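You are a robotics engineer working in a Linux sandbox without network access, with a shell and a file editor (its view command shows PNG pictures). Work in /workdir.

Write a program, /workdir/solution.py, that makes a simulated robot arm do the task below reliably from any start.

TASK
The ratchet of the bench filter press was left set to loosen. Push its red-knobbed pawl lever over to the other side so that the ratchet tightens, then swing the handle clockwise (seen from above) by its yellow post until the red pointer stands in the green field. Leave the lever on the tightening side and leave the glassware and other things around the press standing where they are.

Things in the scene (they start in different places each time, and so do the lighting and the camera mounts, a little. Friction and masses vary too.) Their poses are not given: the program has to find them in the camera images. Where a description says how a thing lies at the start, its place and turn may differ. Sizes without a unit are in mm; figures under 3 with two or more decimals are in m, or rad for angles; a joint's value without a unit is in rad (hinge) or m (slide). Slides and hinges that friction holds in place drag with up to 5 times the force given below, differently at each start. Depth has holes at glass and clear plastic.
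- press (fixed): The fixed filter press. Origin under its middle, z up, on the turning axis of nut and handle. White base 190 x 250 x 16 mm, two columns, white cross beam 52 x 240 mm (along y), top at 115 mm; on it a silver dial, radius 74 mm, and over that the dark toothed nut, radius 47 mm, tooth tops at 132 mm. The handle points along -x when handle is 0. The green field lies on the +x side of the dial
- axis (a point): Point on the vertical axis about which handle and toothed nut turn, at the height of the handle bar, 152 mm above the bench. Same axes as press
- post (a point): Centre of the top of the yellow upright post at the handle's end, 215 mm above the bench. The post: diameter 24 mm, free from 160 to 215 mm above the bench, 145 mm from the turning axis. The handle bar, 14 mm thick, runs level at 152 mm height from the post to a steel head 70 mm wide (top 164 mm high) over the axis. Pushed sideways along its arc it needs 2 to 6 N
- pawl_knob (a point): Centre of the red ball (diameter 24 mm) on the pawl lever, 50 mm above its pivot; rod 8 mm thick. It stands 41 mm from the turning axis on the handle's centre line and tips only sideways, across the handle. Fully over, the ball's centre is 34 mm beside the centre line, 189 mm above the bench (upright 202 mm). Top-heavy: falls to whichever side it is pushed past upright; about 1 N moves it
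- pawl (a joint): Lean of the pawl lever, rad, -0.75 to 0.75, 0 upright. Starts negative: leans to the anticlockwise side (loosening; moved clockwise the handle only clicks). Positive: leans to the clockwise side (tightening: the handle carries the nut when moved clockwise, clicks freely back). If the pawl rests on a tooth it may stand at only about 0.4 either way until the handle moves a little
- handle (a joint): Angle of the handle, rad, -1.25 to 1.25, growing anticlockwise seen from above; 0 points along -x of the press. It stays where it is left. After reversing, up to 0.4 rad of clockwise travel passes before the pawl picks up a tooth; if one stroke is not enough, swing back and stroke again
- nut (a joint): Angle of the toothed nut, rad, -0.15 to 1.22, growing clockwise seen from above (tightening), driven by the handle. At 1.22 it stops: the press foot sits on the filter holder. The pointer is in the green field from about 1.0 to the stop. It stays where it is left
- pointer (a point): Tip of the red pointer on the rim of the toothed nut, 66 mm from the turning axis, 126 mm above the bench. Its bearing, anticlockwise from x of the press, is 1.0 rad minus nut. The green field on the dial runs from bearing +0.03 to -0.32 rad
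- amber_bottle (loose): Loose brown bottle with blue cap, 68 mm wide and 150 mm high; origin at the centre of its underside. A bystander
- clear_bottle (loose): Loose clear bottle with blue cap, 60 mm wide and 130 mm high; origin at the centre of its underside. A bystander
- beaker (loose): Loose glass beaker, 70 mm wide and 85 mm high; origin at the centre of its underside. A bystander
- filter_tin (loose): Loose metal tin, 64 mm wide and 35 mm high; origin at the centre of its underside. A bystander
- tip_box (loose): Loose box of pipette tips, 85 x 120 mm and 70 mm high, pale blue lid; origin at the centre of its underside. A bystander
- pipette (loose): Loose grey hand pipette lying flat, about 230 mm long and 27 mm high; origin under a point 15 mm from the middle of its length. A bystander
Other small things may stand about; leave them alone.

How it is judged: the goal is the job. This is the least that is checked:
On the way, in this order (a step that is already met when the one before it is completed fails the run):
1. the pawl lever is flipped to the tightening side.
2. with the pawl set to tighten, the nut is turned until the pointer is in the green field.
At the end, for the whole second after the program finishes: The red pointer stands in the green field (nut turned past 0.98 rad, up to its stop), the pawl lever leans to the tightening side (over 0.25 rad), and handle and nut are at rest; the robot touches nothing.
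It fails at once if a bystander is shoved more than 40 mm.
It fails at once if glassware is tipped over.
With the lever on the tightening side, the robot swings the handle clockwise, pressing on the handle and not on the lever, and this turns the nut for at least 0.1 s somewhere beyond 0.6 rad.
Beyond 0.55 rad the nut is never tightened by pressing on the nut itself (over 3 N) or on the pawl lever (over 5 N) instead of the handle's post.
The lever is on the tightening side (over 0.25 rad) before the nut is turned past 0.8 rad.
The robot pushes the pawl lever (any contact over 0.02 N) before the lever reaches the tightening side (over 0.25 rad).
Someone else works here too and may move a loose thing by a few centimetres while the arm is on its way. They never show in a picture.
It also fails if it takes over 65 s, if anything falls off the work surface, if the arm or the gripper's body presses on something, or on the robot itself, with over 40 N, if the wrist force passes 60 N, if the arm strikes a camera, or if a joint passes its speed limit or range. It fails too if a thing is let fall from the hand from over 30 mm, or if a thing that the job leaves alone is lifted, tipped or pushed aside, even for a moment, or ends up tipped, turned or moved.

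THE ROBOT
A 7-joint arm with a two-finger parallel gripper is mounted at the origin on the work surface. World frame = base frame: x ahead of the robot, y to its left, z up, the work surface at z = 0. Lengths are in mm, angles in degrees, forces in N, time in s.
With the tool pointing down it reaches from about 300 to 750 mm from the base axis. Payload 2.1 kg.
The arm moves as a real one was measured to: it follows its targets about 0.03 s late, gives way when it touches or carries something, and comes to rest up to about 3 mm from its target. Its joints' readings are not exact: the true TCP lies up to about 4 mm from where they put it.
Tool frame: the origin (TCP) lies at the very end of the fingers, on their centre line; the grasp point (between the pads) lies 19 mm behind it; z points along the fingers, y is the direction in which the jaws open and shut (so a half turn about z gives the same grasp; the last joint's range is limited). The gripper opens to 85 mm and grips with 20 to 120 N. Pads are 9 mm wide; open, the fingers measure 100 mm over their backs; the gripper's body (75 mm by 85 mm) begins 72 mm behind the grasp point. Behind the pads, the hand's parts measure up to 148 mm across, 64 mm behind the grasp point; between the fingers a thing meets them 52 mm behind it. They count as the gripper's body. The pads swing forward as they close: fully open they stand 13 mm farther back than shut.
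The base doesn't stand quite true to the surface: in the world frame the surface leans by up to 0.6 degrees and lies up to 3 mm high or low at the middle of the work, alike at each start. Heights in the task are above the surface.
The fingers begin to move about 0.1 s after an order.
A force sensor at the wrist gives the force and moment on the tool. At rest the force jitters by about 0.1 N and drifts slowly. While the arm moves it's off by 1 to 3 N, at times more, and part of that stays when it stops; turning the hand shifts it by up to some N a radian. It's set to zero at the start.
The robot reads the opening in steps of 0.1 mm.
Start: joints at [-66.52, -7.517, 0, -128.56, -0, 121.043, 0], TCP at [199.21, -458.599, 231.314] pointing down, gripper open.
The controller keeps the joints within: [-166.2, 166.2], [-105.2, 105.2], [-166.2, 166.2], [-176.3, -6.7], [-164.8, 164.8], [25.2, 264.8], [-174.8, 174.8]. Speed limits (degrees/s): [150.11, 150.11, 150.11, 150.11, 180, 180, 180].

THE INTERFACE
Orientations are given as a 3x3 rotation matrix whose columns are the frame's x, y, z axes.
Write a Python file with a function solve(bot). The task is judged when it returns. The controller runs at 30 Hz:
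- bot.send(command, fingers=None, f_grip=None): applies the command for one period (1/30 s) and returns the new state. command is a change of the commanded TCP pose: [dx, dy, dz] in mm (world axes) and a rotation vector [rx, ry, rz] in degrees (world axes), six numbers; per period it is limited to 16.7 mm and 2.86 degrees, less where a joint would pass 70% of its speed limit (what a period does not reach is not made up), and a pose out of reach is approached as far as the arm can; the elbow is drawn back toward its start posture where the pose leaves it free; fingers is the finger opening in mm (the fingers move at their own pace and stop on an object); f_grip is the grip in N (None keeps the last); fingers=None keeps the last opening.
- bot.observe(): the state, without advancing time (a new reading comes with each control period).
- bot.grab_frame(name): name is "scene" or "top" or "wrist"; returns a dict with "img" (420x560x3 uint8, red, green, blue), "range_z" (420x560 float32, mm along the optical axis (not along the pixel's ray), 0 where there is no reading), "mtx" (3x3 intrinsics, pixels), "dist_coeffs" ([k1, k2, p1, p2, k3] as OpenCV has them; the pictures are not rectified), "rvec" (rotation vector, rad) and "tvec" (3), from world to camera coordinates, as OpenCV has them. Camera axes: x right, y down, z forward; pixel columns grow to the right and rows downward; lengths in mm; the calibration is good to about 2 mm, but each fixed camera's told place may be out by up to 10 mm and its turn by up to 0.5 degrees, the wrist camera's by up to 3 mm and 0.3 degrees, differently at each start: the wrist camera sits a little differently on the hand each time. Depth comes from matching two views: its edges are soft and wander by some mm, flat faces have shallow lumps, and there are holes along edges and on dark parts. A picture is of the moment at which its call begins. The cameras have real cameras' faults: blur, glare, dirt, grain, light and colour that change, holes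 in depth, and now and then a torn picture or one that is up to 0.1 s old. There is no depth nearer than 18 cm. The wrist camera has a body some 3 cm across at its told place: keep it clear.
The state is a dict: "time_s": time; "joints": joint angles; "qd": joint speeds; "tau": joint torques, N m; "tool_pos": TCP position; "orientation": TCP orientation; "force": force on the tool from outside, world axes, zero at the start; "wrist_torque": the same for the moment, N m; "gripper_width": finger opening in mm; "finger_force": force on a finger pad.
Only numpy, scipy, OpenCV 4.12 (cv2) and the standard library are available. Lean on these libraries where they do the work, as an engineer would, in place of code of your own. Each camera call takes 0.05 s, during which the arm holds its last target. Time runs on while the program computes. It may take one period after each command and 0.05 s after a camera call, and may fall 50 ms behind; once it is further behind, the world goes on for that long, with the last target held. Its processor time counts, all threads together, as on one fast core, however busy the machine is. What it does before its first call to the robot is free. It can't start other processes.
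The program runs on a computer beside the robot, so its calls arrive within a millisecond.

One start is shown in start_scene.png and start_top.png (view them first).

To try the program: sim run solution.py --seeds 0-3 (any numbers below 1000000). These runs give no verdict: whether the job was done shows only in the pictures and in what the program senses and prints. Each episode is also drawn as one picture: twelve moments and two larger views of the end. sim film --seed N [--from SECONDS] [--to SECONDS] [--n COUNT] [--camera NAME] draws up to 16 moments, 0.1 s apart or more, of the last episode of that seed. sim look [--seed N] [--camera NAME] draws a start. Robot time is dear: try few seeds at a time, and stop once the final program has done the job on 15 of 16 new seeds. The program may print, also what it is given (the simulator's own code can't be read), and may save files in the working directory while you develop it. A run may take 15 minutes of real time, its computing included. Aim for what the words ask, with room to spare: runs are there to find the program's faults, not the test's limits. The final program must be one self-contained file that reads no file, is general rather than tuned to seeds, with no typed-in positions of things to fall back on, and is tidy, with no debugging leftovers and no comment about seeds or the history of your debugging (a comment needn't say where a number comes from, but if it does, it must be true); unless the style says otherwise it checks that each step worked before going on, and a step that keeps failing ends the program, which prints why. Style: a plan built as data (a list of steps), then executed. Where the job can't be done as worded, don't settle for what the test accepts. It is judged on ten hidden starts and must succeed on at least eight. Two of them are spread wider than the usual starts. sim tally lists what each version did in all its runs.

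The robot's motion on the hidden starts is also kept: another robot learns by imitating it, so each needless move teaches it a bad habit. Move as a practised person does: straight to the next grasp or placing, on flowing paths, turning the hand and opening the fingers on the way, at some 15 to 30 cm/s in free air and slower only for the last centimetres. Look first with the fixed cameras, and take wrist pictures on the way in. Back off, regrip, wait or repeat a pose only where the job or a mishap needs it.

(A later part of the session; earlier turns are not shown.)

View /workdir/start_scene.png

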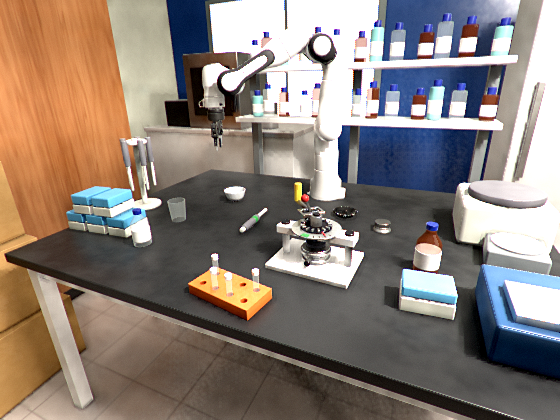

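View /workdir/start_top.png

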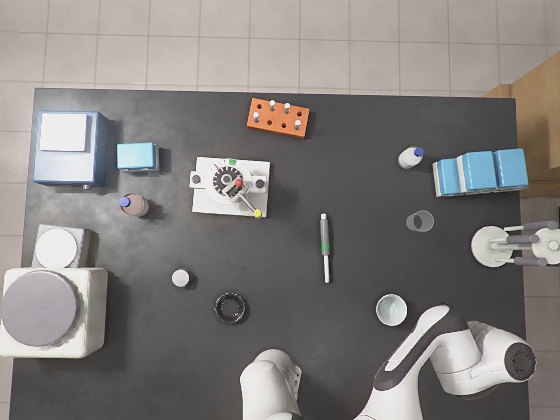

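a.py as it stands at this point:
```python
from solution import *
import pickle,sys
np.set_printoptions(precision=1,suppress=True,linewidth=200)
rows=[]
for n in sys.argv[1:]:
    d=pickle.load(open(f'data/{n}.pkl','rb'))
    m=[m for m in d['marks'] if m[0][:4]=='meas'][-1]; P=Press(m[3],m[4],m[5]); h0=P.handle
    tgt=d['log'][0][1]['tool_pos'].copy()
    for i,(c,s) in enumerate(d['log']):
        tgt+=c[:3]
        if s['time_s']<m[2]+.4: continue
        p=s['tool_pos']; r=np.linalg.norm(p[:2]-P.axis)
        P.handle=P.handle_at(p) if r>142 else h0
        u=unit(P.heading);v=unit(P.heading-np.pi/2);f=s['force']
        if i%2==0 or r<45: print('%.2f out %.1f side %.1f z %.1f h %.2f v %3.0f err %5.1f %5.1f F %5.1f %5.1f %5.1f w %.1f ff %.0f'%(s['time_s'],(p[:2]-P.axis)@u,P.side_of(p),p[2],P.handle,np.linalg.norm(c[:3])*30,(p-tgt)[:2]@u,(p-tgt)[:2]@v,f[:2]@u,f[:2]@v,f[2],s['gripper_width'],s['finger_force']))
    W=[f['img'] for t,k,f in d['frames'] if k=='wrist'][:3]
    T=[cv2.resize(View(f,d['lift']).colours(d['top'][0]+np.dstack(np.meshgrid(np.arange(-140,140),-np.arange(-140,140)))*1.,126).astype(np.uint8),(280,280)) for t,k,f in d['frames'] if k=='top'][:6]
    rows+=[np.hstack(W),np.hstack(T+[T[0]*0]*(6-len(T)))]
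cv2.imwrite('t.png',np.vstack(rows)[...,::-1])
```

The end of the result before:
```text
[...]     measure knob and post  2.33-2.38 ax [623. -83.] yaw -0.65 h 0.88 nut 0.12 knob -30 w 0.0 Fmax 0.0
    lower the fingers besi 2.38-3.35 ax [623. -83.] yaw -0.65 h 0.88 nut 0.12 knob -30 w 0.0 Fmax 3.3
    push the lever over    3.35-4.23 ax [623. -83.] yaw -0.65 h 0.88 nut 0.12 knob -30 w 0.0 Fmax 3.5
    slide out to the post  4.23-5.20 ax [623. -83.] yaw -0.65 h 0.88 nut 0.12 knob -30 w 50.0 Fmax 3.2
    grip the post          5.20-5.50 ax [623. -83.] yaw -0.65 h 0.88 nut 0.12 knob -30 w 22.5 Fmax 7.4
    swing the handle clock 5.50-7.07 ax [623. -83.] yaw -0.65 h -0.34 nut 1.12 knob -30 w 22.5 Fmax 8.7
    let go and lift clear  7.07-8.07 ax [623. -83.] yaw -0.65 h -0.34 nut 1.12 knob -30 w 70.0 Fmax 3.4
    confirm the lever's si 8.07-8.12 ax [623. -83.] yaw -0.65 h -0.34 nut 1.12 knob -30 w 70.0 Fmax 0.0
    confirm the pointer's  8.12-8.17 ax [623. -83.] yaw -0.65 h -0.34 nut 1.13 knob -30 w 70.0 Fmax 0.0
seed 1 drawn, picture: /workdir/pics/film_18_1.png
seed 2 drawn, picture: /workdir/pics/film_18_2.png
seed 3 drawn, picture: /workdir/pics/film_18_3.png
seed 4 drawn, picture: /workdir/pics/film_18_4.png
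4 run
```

```bash
cd /workdir; python3 a.py r615_-77 | head -75; python3 a.py r615_-77 r656_-76 r674_21 >/dev/null
```

View /workdir/t.png

```text
2.78 out 51.2 side -62.3 z 241.6 h 0.88 v 120 err   1.2  -0.2 F  -0.5  -1.0  -0.4 w 0.0 ff 0
2.85 out 49.0 side -63.9 z 234.8 h 0.88 v 120 err   1.1  -0.7 F  -1.4  -0.7  -0.3 w 0.0 ff 0
2.92 out 47.2 side -64.5 z 228.6 h 0.88 v 120 err   1.2  -0.3 F  -1.8   0.1   0.9 w 0.0 ff 0
2.98 out 45.6 side -64.7 z 221.8 h 0.88 v 120 err   1.1   0.3 F  -1.2   0.6   0.3 w 0.0 ff 0
3.05 out 44.2 side -65.1 z 213.7 h 0.88 v 120 err   1.0   0.4 F  -1.0  -0.6  -0.9 w 0.0 ff 0
3.12 out 43.1 side -65.7 z 205.0 h 0.88 v 120 err   0.9  -0.1 F  -1.1  -0.0   0.7 w 0.0 ff 0
3.18 out 42.2 side -66.0 z 196.5 h 0.88 v 120 err   0.7  -1.0 F  -2.5  -1.2   0.9 w 0.0 ff 0
3.25 out 41.5 side -65.1 z 188.6 h 0.88 v 120 err   0.4  -2.4 F  -1.8  -0.7  -0.6 w 0.0 ff 0
3.32 out 41.1 side -61.7 z 181.7 h 0.88 v 108 err   0.1  -4.6 F  -2.0  -2.6  -0.1 w 0.0 ff 0
3.38 out 40.5 side -55.6 z 177.3 h 0.88 v  75 err  -0.5  -3.8 F  -2.5  -0.5  -1.6 w 0.0 ff 0
3.45 out 39.4 side -49.3 z 178.1 h 0.88 v  70 err  -1.6  -1.8 F  -2.7  -0.9  -1.5 w 0.0 ff 0
3.52 out 38.6 side -45.1 z 182.7 h 0.88 v  70 err  -2.4  -2.1 F  -1.0  -0.2   0.7 w -0.0 ff 0
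3.58 out 39.4 side -41.8 z 186.9 h 0.88 v  70 err  -1.6  -3.2 F  -2.1  -0.5   1.4 w -0.0 ff 0
3.65 out 40.0 side -38.3 z 188.7 h 0.88 v  70 err  -1.0  -4.3 F  -1.2  -1.9   0.8 w -0.0 ff 1
3.72 out 40.2 side -34.5 z 189.1 h 0.88 v  70 err  -0.8  -5.1 F  -1.8  -2.2   2.0 w -0.0 ff 1
3.78 out 40.3 side -29.3 z 188.7 h 0.88 v  70 err  -0.7  -4.4 F  -1.2  -1.3   0.4 w -0.0 ff 0
3.85 out 40.2 side -23.6 z 188.7 h 0.88 v  70 err  -0.8  -3.4 F  -0.9  -0.9   0.4 w -0.0 ff 0
3.92 out 40.2 side -18.3 z 189.3 h 0.88 v  70 err  -0.8  -2.7 F  -0.6  -0.4  -0.5 w -0.0 ff 0
3.95 out 40.2 side -15.9 z 189.8 h 0.88 v  70 err  -0.8  -2.7 F  -0.7  -0.5  -0.3 w 0.0 ff 0
3.98 out 40.3 side -13.6 z 190.2 h 0.88 v  70 err  -0.7  -2.7 F  -0.8  -1.2   0.1 w 0.0 ff 0
4.02 out 40.4 side -11.5 z 190.6 h 0.88 v  59 err  -0.6  -2.5 F  -1.4  -0.9  -0.3 w 0.0 ff 0
4.05 out 40.5 side -9.5 z 190.7 h 0.88 v  42 err  -0.5  -1.9 F  -0.9  -0.4  -0.8 w 0.0 ff 0
4.08 out 40.6 side -7.8 z 190.7 h 0.88 v  25 err  -0.4  -1.1 F  -1.0  -0.1  -0.6 w 0.0 ff 0
4.12 out 40.7 side -6.7 z 190.7 h 0.88 v   7 err  -0.3  -0.2 F  -1.2   0.2  -0.5 w 0.0 ff 0
4.15 out 40.7 side -6.2 z 190.5 h 0.88 v   0 err  -0.3   0.3 F  -1.0  -0.1  -0.1 w 0.0 ff 0
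4.18 out 40.8 side -6.3 z 190.4 h 0.88 v   0 err  -0.2   0.2 F  -1.4  -0.6  -0.1 w 0.0 ff 0
4.27 out 41.3 side -7.9 z 190.3 h 0.88 v  17 err  -0.2  -1.4 F  -1.2  -0.8  -0.7 w 0.0 ff 0
4.30 out 41.7 side -8.5 z 190.2 h 0.88 v  33 err  -1.0  -2.0 F  -1.5  -1.0  -0.7 w 0.0 ff 0
4.33 out 42.3 side -8.8 z 190.0 h 0.88 v  50 err  -2.1  -2.3 F  -2.2  -0.6  -0.4 w 0.0 ff 0
4.37 out 43.4 side -8.9 z 189.8 h 0.88 v  67 err  -3.1  -2.4 F  -2.2  -0.7  -0.5 w 0.0 ff 0
4.43 out 47.7 side -8.6 z 189.4 h 0.88 v 100 err  -4.9  -2.1 F  -2.5  -1.6  -0.2 w 0.0 ff 0
4.50 out 55.0 side -8.3 z 189.4 h 0.88 v 133 err  -5.8  -2.6 F  -2.3  -0.8  -0.2 w 0.0 ff 0
4.57 out 64.7 side -7.4 z 188.9 h 0.88 v 150 err  -5.8  -3.3 F  -2.0   0.6  -0.4 w 0.0 ff 0
4.63 out 75.5 side -5.5 z 187.2 h 0.88 v 150 err  -4.7  -2.9 F  -2.4  -0.8   0.5 w 8.4 ff 0
4.70 out 85.8 side -3.5 z 184.9 h 0.88 v 150 err  -4.2  -2.1 F  -1.8  -0.8  -0.1 w 18.4 ff 0
4.77 out 95.6 side -2.2 z 183.0 h 0.88 v 150 err  -4.3  -1.7 F  -1.8  -1.6   0.7 w 28.4 ff 0
4.83 out 105.2 side -1.7 z 182.0 h 0.88 v 150 err  -4.7  -1.6 F  -2.5  -0.3   1.1 w 38.5 ff 0
4.90 out 115.0 side -1.6 z 181.8 h 0.88 v 150 err  -4.9  -1.6 F  -2.1  -0.5  -0.2 w 48.4 ff 0
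4.97 out 125.0 side -1.8 z 182.3 h 0.88 v 134 err  -4.3  -1.8 F  -0.4   0.1  -0.3 w 50.0 ff 0
5.03 out 134.3 side -1.9 z 182.8 h 0.88 v 100 err  -2.3  -1.9 F  -0.3  -0.3  -0.3 w 50.0 ff 0
5.10 out 141.1 side -1.7 z 183.1 h 0.88 v  67 err  -0.6  -1.7 F  -0.8   0.1  -0.4 w 50.0 ff 0
5.17 out 145.0 side 0.0 z 183.0 h 0.89 v  34 err   0.6  -1.5 F  -0.8  -0.4  -0.2 w 50.0 ff 0
5.23 out 146.3 side -0.0 z 182.6 h 0.89 v   0 err   1.3  -1.4 F  -0.8  -0.9  -0.3 w 50.0 ff 0
5.30 out 146.1 side -0.0 z 182.5 h 0.89 v   0 err   1.1  -1.4 F  -1.3  -0.6  -0.1 w 50.0 ff 0
5.37 out 145.9 side -0.0 z 182.5 h 0.89 v   0 err   0.9  -1.2 F  -1.2  -0.3  -0.2 w 41.5 ff 0
5.43 out 145.8 side -0.0 z 182.6 h 0.89 v   0 err   0.8  -1.1 F  -1.3   0.0  -0.0 w 31.6 ff 0
5.50 out 145.7 side -0.0 z 182.9 h 0.87 v   0 err   0.7   0.6 F   3.4  -3.1   5.8 w 22.5 ff 44
5.57 out 145.7 side -0.0 z 182.9 h 0.87 v  33 err   0.8  -1.2 F  -0.5   0.1   0.9 w 22.5 ff 43
5.63 out 145.7 side -0.0 z 182.9 h 0.87 v  67 err   0.8  -4.7 F   0.7  -1.8   2.7 w 22.5 ff 43
5.70 out 145.6 side -0.0 z 182.9 h 0.85 v 100 err   0.8  -7.7 F   2.0  -2.3   5.4 w 22.5 ff 43
5.77 out 145.7 side -0.0 z 182.8 h 0.80 v 133 err   1.0  -8.3 F   2.3  -2.1   3.7 w 22.5 ff 43
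5.83 out 145.9 side 0.0 z 182.9 h 0.72 v 150 err   1.1  -7.4 F   2.0  -3.2   1.6 w 22.5 ff 43
5.90 out 146.0 side 0.0 z 182.8 h 0.65 v 150 err   1.2  -6.5 F   1.8  -4.4   0.3 w 22.5 ff 43
5.97 out 146.1 side 0.0 z 182.8 h 0.59 v 150 err   1.3  -7.6 F   1.1  -4.3   0.6 w 22.5 ff 43
6.03 out 146.2 side -0.0 z 182.8 h 0.52 v 150 err   1.4  -8.1 F   2.6  -4.6   2.1 w 22.5 ff 43
6.10 out 146.4 side 0.0 z 182.8 h 0.45 v 150 err   1.6  -7.9 F   0.2  -2.4  -0.8 w 22.5 ff 43
6.17 out 146.5 side -0.0 z 182.7 h 0.38 v 150 err   1.7  -7.6 F   0.3  -3.0  -0.9 w 22.5 ff 43
6.23 out 146.5 side 0.0 z 182.7 h 0.31 v 150 err   1.7  -7.7 F   2.1  -3.3   1.5 w 22.5 ff 43
6.30 out 146.6 side -0.0 z 182.6 h 0.24 v 150 err   1.9  -7.7 F   2.7  -3.7   2.0 w 22.5 ff 43
6.37 out 146.8 side -0.0 z 182.6 h 0.17 v 150 err   2.0  -7.6 F   2.8  -3.2   1.3 w 22.5 ff 43
6.48 out 146.9 side 0.0 z 182.6 h 0.11 v 150 err   2.1  -8.0 F   6.0  -4.5   2.9 w 22.5 ff 43
6.55 out 147.3 side 0.0 z 182.6 h 0.06 v 150 err   2.6 -11.2 F   2.4  -3.4   1.2 w 22.5 ff 43
6.62 out 147.4 side -0.0 z 182.5 h -0.02 v 150 err   2.6  -9.4 F   3.8  -4.1   1.4 w 22.5 ff 43
6.68 out 147.5 side 0.0 z 182.5 h -0.10 v 150 err   2.7  -8.0 F   3.5  -6.0   2.5 w 22.5 ff 43
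6.75 out 147.7 side 0.0 z 182.4 h -0.17 v 150 err   2.8  -8.3 F   4.9  -5.8   2.6 w 22.5 ff 43
6.82 out 147.8 side 0.0 z 182.4 h -0.23 v 119 err   2.9  -7.4 F   4.8  -4.8   1.6 w 22.5 ff 43
6.88 out 147.9 side 0.0 z 182.3 h -0.28 v  84 err   2.8  -5.9 F   4.5  -4.6   3.4 w 22.5 ff 43
6.95 out 148.0 side 0.0 z 182.3 h -0.32 v  48 err   2.8  -4.6 F   4.4  -5.0   4.2 w 22.5 ff 43
7.02 out 148.0 side 0.0 z 182.3 h -0.34 v  18 err   2.8  -3.9 F   4.4  -6.0   3.0 w 22.5 ff 43
7.13 out 148.1 side -0.0 z 182.2 h -0.34 v   0 err   0.1   0.1 F   1.8  -1.2   1.1 w 22.5 ff 43
7.20 out 148.1 side 0.0 z 181.8 h -0.34 v   0 err   0.1  -0.0 F   0.2  -0.5  -0.3 w 26.1 ff 0
7.27 out 147.6 side 0.0 z 181.3 h -0.33 v   0 err  -0.4  -0.3 F   0.2   0.1  -0.1 w 35.9 ff 0
7.33 out 146.9 side 0.0 z 181.7 h -0.33 v  33 err  -1.1  -0.4 F  -0.4   0.4  -0.1 w 45.9 ff 0
7.40 out 146.4 side 0.0 z 183.6 h -0.34 v  67 err  -1.6   0.1 F  -0.4   0.1  -0.6 w 55.9 ff 0
7.47 out 146.2 side -0.0 z 188.0 h -0.34 v 100 err  -1.7   0.4 F   0.3   0.7  -0.9 w 66.0 ff 0
```

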